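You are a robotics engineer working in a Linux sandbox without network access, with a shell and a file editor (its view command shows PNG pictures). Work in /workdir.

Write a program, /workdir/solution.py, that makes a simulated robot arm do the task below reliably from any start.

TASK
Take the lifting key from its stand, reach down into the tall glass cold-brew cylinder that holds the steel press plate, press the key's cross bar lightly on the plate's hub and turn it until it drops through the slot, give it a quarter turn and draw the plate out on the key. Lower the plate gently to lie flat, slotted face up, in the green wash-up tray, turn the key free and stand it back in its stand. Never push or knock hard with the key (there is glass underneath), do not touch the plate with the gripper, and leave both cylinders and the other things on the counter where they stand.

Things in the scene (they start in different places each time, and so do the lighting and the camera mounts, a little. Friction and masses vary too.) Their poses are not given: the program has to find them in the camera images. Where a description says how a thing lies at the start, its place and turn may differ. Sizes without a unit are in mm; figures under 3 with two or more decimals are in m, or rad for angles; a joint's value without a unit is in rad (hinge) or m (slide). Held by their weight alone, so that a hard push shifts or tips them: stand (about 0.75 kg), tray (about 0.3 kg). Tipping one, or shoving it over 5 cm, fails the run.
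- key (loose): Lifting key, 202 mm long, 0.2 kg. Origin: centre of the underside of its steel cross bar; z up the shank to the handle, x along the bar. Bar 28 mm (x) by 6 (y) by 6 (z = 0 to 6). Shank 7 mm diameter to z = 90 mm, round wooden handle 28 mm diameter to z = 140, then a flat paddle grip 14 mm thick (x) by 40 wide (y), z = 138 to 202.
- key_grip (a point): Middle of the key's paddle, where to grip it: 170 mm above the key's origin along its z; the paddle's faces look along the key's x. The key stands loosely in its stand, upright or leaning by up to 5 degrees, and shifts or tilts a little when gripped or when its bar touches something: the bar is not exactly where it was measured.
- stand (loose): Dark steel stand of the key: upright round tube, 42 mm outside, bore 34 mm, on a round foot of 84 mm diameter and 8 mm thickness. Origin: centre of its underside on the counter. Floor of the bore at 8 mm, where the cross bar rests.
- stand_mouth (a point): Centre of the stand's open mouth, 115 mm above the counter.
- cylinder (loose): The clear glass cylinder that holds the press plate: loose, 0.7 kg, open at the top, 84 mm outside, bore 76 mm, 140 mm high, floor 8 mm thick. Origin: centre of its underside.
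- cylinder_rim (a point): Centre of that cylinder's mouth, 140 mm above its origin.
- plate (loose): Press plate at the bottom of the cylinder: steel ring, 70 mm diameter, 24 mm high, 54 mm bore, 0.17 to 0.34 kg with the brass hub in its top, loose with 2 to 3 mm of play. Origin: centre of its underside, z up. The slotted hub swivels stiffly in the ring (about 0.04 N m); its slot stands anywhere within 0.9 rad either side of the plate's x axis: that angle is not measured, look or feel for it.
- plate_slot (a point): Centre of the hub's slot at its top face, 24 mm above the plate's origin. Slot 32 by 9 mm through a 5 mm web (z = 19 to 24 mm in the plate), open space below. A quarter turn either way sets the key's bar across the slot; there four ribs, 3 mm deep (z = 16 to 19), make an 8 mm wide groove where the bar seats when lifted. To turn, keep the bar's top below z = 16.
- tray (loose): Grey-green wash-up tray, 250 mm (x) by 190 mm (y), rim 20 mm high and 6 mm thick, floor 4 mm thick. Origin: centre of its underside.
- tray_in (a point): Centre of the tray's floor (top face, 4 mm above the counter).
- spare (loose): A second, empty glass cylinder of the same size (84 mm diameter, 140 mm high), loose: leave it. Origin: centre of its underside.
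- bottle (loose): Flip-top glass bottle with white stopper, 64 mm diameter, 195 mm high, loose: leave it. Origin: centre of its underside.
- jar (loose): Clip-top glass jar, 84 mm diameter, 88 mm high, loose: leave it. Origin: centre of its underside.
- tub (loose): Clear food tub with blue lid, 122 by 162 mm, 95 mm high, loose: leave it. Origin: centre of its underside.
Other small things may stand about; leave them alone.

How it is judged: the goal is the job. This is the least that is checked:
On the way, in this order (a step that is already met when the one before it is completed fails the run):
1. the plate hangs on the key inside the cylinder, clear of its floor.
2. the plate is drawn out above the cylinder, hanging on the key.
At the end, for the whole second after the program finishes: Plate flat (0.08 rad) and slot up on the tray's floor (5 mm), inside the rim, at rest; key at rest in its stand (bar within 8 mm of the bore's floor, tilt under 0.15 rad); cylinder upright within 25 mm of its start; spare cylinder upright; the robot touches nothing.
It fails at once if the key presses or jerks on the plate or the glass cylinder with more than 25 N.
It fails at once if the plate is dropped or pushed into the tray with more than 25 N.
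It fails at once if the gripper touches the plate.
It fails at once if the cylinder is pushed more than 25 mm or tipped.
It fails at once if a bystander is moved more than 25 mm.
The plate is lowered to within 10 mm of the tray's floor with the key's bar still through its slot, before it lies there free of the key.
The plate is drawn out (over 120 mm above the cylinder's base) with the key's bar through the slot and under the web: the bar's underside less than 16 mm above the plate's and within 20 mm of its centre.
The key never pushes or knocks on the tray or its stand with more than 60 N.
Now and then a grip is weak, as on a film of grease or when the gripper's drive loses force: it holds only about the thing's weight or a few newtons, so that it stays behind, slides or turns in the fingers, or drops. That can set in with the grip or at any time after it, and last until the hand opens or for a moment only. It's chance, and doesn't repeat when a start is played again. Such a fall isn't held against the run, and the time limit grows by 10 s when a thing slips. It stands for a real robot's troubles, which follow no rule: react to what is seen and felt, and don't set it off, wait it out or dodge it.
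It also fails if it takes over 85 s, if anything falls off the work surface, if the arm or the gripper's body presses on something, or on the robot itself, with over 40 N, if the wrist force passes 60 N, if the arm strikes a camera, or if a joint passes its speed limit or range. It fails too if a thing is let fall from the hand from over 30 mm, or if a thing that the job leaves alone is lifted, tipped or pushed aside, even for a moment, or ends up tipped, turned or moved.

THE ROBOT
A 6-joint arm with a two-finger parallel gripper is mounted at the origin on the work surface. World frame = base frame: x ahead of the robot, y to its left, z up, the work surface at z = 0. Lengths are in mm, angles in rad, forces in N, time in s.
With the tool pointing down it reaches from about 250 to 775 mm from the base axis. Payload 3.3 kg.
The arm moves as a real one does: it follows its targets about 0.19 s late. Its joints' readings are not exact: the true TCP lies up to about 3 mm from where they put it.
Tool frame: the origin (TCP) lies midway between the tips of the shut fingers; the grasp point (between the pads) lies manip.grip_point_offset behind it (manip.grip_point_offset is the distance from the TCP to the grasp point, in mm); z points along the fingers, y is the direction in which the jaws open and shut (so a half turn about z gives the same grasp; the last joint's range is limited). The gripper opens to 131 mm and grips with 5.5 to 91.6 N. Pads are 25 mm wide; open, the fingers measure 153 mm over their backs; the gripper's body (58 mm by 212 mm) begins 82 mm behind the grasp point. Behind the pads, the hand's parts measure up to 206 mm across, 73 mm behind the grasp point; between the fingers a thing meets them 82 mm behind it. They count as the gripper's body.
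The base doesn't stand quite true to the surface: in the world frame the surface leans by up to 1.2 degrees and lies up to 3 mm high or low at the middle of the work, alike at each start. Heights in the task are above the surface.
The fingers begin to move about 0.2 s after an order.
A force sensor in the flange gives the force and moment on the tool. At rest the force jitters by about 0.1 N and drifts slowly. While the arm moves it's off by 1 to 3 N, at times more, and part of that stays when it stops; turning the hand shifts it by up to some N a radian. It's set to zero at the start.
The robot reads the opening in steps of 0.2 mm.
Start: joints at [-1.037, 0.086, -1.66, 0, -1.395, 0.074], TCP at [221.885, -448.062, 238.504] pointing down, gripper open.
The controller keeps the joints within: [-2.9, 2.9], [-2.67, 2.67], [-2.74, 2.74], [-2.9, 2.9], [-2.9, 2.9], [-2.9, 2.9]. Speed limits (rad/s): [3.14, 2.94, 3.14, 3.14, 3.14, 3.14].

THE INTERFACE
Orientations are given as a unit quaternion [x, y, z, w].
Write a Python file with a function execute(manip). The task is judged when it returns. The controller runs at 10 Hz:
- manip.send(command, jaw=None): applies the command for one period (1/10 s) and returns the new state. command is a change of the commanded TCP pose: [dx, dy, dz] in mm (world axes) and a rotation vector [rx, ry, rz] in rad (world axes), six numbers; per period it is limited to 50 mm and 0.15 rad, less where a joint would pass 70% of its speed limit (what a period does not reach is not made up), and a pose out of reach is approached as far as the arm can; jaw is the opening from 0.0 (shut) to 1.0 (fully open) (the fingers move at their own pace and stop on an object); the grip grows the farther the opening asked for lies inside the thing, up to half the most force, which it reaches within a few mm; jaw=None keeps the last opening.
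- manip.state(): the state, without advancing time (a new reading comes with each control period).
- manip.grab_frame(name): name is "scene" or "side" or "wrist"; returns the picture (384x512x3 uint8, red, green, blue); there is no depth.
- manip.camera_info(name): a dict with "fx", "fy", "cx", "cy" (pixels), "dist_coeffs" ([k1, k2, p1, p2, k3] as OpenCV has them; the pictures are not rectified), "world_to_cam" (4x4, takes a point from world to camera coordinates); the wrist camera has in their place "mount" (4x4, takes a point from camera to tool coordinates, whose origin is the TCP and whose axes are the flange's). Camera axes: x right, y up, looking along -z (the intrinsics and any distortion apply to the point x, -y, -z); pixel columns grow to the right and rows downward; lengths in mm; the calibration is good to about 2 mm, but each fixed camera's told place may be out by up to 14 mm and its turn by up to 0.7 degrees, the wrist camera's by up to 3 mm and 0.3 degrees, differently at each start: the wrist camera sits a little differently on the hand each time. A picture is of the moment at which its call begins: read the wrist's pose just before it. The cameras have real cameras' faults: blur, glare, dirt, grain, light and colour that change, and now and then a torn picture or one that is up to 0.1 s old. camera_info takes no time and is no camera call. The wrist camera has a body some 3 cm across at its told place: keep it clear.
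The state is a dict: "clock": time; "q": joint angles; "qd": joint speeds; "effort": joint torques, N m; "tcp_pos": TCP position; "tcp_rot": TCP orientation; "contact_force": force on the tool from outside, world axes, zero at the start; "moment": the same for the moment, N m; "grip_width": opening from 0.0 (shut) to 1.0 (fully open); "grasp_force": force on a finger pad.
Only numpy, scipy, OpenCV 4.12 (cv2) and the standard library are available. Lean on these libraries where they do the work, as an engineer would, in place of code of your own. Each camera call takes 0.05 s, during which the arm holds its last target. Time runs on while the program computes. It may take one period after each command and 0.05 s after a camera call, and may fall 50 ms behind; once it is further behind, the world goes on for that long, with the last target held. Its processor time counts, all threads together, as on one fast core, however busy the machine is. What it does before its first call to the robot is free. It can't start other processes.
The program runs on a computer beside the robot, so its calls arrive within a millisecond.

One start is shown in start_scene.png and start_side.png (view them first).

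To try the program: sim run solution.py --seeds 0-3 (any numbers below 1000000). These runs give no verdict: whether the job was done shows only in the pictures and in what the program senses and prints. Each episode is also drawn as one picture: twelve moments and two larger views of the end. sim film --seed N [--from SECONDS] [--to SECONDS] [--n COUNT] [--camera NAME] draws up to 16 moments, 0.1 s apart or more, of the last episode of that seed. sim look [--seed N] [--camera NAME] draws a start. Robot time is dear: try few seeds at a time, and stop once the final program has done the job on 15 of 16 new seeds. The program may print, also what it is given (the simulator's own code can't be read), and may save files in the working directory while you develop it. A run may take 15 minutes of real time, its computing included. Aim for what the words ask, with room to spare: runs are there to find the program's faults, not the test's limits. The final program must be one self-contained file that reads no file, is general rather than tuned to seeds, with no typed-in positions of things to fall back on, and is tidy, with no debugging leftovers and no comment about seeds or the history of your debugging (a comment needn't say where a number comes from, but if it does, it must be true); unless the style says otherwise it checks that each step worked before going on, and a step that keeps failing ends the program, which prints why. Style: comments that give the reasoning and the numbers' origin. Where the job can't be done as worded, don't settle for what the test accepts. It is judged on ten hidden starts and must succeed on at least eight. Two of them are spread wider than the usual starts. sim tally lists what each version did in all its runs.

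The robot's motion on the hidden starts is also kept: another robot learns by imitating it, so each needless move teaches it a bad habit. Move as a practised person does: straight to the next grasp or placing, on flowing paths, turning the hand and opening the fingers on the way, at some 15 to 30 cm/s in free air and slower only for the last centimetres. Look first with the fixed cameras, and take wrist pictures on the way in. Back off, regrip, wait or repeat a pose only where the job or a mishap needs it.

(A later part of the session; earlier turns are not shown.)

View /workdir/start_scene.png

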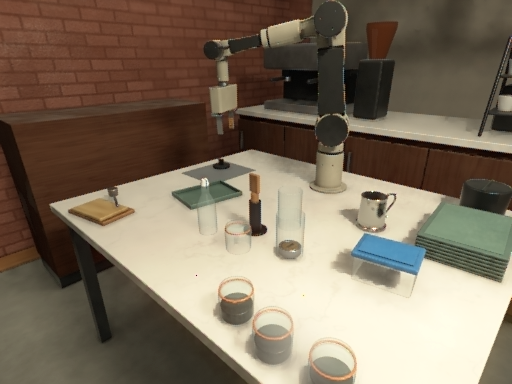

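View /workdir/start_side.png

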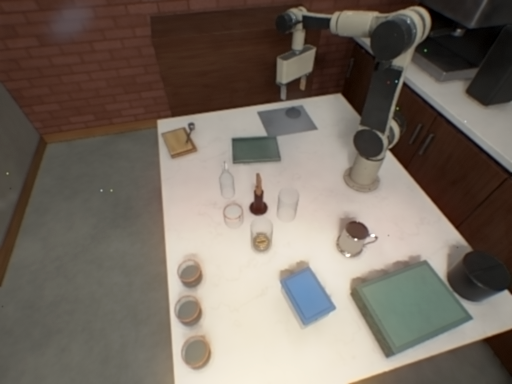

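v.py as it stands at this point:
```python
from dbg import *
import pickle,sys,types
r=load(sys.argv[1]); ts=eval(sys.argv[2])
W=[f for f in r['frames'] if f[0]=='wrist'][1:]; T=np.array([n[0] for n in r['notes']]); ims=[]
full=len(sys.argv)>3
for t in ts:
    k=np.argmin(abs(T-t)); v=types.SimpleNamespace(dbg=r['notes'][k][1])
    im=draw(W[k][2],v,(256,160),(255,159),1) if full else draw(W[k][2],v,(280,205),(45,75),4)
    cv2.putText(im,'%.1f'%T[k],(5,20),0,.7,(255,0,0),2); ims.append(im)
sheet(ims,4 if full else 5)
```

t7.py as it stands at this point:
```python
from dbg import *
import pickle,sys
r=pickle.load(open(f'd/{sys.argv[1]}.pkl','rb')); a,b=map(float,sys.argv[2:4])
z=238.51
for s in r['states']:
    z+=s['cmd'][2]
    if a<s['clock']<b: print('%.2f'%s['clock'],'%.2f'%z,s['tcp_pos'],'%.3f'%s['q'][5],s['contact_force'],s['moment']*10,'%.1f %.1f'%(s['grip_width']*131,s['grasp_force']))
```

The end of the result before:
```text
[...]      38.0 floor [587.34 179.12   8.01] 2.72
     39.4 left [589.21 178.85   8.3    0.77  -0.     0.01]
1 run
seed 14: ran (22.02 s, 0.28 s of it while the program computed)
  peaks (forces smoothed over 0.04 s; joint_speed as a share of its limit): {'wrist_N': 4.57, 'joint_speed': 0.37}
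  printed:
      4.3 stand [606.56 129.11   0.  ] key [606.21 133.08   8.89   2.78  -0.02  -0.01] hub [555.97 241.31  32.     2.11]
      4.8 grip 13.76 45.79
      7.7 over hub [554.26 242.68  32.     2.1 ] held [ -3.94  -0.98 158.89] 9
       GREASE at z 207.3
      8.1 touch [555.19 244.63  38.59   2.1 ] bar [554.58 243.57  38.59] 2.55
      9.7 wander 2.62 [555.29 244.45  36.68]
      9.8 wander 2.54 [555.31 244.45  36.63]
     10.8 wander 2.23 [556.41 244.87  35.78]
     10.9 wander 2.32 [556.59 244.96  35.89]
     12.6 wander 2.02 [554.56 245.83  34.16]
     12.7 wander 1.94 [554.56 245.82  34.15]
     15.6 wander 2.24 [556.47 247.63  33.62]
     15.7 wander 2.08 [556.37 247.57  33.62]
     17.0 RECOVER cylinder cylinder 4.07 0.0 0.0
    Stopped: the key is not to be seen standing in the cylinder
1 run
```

```bash
cd /workdir; python3 v.py k12 "[16.4,17.3,17.6,17.9,18.2,19.4,20,20.6,21.2,22,23.3,25.6]" full; cp pics/a.png pics/b.png;  python3 v.py k14 "[7.7,8.1,17.6,18,18.5,19,20,21]" full; cp pics/a.png pics/c.png; python3 v.py k13 "[7.3,7.6,7.9,8.2,9.5,14.3,14.8,15.5,17,17.7]"; python3 t7.py k13 9.2 14.3
```

View /workdir/pics/b.png

View /workdir/pics/c.png

View /workdir/pics/a.png

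```text
9.28 191.89 [472.38  46.1  192.49] 1.308 [ 0.37  0.21 -1.89] [ 0.37  0.01 -0.17] 13.8 45.7
9.38 191.59 [472.44  46.13 192.33] 1.308 [0.34 0.09 0.63] [-0.29  0.95 -0.07] 13.8 45.7
9.47 192.33 [472.52  46.15 192.31] 1.308 [-0.41  0.12  1.15] [-0.34  2.22 -0.11] 13.8 45.7
9.62 192.33 [472.51  46.14 192.3 ] 1.307 [-0.25  0.06  1.52] [-0.37  2.25 -0.1 ] 13.8 45.7
9.72 193.01 [472.52  46.03 192.29] 1.298 [0.21 0.12 1.91] [-0.2   1.34 -0.26] 13.8 45.7
9.82 193.01 [472.55  45.79 192.29] 1.274 [0.16 0.47 2.19] [ 0.29  0.09 -0.18] 13.8 45.7
9.93 193.01 [472.57  45.57 192.28] 1.229 [ 0.69 -0.36  2.07] [-0.67 -0.72 -0.27] 13.8 45.7
10.03 193.01 [472.58  45.48 192.29] 1.170 [ 0.17 -0.45  1.18] [-1.63 -1.   -0.13] 13.8 45.7
10.12 192.29 [472.58  45.45 192.28] 1.109 [ 0.61 -0.48  1.27] [-1.39 -0.88  0.1 ] 13.8 45.7
10.22 192.29 [472.58  45.45 192.28] 1.060 [1.04 0.38 0.12] [-1.06 -0.43 -0.13] 13.8 45.7
10.32 191.95 [472.68  45.47 192.18] 1.031 [-0.3  -0.54  1.67] [-0.74  0.69  0.06] 13.8 45.7
10.43 192.19 [472.75  45.48 192.09] 1.016 [-0.28 -1.08  3.51] [-0.76  1.38 -0.06] 13.8 45.7
10.53 192.10 [472.77  45.49 192.07] 1.010 [-0.48 -0.8   4.5 ] [-0.88  1.53 -0.06] 13.8 45.7
10.62 192.08 [472.77  45.49 192.03] 1.008 [ 0.02 -0.75  5.23] [-0.72  1.77  0.01] 13.8 45.7
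10.72 192.04 [472.78  45.48 192.  ] 1.007 [-0.2  -0.67  5.77] [-0.7   1.96 -0.14] 13.8 45.7
10.82 192.00 [472.78  45.49 191.97] 1.007 [-0.03 -0.56  5.94] [-0.72  2.04 -0.06] 13.8 45.7
10.93 191.98 [472.79  45.48 191.97] 1.007 [-0.21 -0.61  6.02] [-1.    2.13 -0.14] 13.8 45.7
11.03 191.98 [472.8   45.48 191.97] 1.007 [-0.27 -0.58  6.04] [-0.88  2.21 -0.12] 13.8 45.7
11.12 191.97 [472.79  45.49 191.96] 1.007 [-0.12 -0.69  6.01] [-0.82  2.14 -0.14] 13.8 45.7
11.22 191.96 [472.8   45.49 191.97] 1.005 [-0.04 -0.55  6.46] [-0.94  2.29 -0.36] 13.8 45.7
11.32 191.97 [472.8   45.49 191.96] 0.997 [-0.03 -0.33  6.17] [-0.52  2.13  0.08] 13.8 45.7
11.43 191.96 [472.79  45.49 191.96] 0.985 [ 0.09 -0.72  6.41] [-0.24  1.94 -0.13] 13.8 45.7
11.53 191.96 [472.8   45.5  191.96] 0.971 [-0.56  0.09  5.64] [-0.17  2.03 -0.05] 13.8 45.7
11.62 191.97 [472.79  45.5  191.94] 0.958 [-0.51 -0.29  4.52] [ 0.55  2.48 -0.02] 13.8 45.7
11.72 191.95 [472.89  45.51 191.94] 0.948 [-0.76 -0.32  4.7 ] [ 0.64  4.11 -0.04] 13.8 45.7
11.82 191.94 [472.74  45.49 191.7 ] 0.939 [-0.18 -0.37  8.75] [1.67 3.23 0.05] 13.8 45.7
11.93 192.40 [472.63  45.47 191.51] 0.934 [ 0.21 -0.17 11.23] [ 2.24  2.42 -0.1 ] 13.8 45.7
12.03 192.21 [472.5   45.45 191.38] 0.932 [ 0.6   0.21 12.44] [2.56 0.93 0.11] 13.8 45.7
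12.12 192.09 [472.3   45.41 191.4 ] 0.932 [ 1.09  0.08 11.38] [ 2.67 -0.55 -0.14] 13.8 45.7
12.22 192.10 [472.29  45.4  191.39] 0.936 [ 0.98  0.34 11.98] [ 2.46 -0.48  0.1 ] 13.8 45.7
12.32 192.10 [472.29  45.4  191.39] 0.944 [ 0.79  0.33 12.66] [ 2.1  -1.1  -0.15] 13.8 45.7
12.43 192.10 [472.31  45.4  191.41] 0.954 [ 0.75  0.47 12.82] [ 1.93 -1.58  0.15] 13.8 45.7
12.53 192.11 [472.34  45.19 191.41] 0.968 [ 1.43  0.71 14.46] [ 3.29 -1.92 -0.04] 13.8 45.7
12.62 192.12 [472.38  44.96 191.44] 0.983 [ 1.32  1.   16.25] [ 5.07 -2.26  0.29] 13.8 45.7
12.72 192.15 [472.3   44.89 191.2 ] 1.000 [1.57 0.87 1.06] [ 1.46 -1.5   0.05] 13.8 45.7
12.82 191.20 [472.09  44.67 190.35] 1.016 [ 0.55 -0.56 -1.53] [-0.06  0.14 -0.07] 13.8 45.7
12.93 188.75 [471.99  44.42 189.58] 1.026 [-0.06 -0.49 -1.15] [0.52 0.41 0.04] 13.8 45.7
13.03 187.98 [472.5   44.31 188.93] 1.030 [-0.32 -0.25 -1.03] [ 0.96  1.28 -0.07] 13.8 45.7
13.12 187.34 [473.48  44.35 188.36] 1.032 [-0.06 -0.34 -1.18] [1.29 1.03 0.13] 13.8 45.7
13.22 186.77 [474.12  44.38 188.01] 1.033 [-0.17 -0.28 -1.52] [1.26 1.33 0.12] 13.8 45.7
13.32 186.41 [474.63  44.43 187.76] 1.033 [-0.17 -0.73 -1.61] [1.27 1.12 0.04] 13.8 45.7
13.43 186.17 [475.01  44.49 187.6 ] 1.033 [ 0.09 -0.57 -1.7 ] [1.05 1.15 0.08] 13.8 45.7
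13.53 186.01 [475.26  44.53 187.46] 1.033 [-0.11 -0.37 -1.56] [ 1.18  1.12 -0.01] 13.8 45.7
13.62 185.87 [475.44  44.56 187.37] 1.033 [-0.09 -0.38 -1.63] [1.01 1.26 0.01] 13.8 45.7
13.72 185.78 [475.39  44.54 187.09] 1.033 [ 0.26  0.06 -0.83] [0.94 0.27 0.07] 13.8 45.7
13.82 185.72 [474.92  44.46 186.51] 1.033 [ 0.21 -0.48 -1.41] [0.89 0.67 0.08] 13.8 45.7
13.93 184.92 [474.47  44.38 186.03] 1.033 [-0.15 -0.45 -1.49] [0.17 0.11 0.31] 13.8 45.7
14.03 184.43 [474.48  44.38 185.51] 1.033 [ 0.29 -0.71 -1.75] [ 0.19 -0.04  0.13] 13.8 45.7
14.12 183.92 [474.36  44.36 184.92] 1.033 [ 0.18 -0.88 -1.24] [ 0.35  0.19 -0.12] 13.8 45.7
14.22 183.32 [474.28  44.35 184.34] 1.033 [ 0.3  -0.61 -1.7 ] [ 0.25 -0.03  0.09] 13.8 45.7
```

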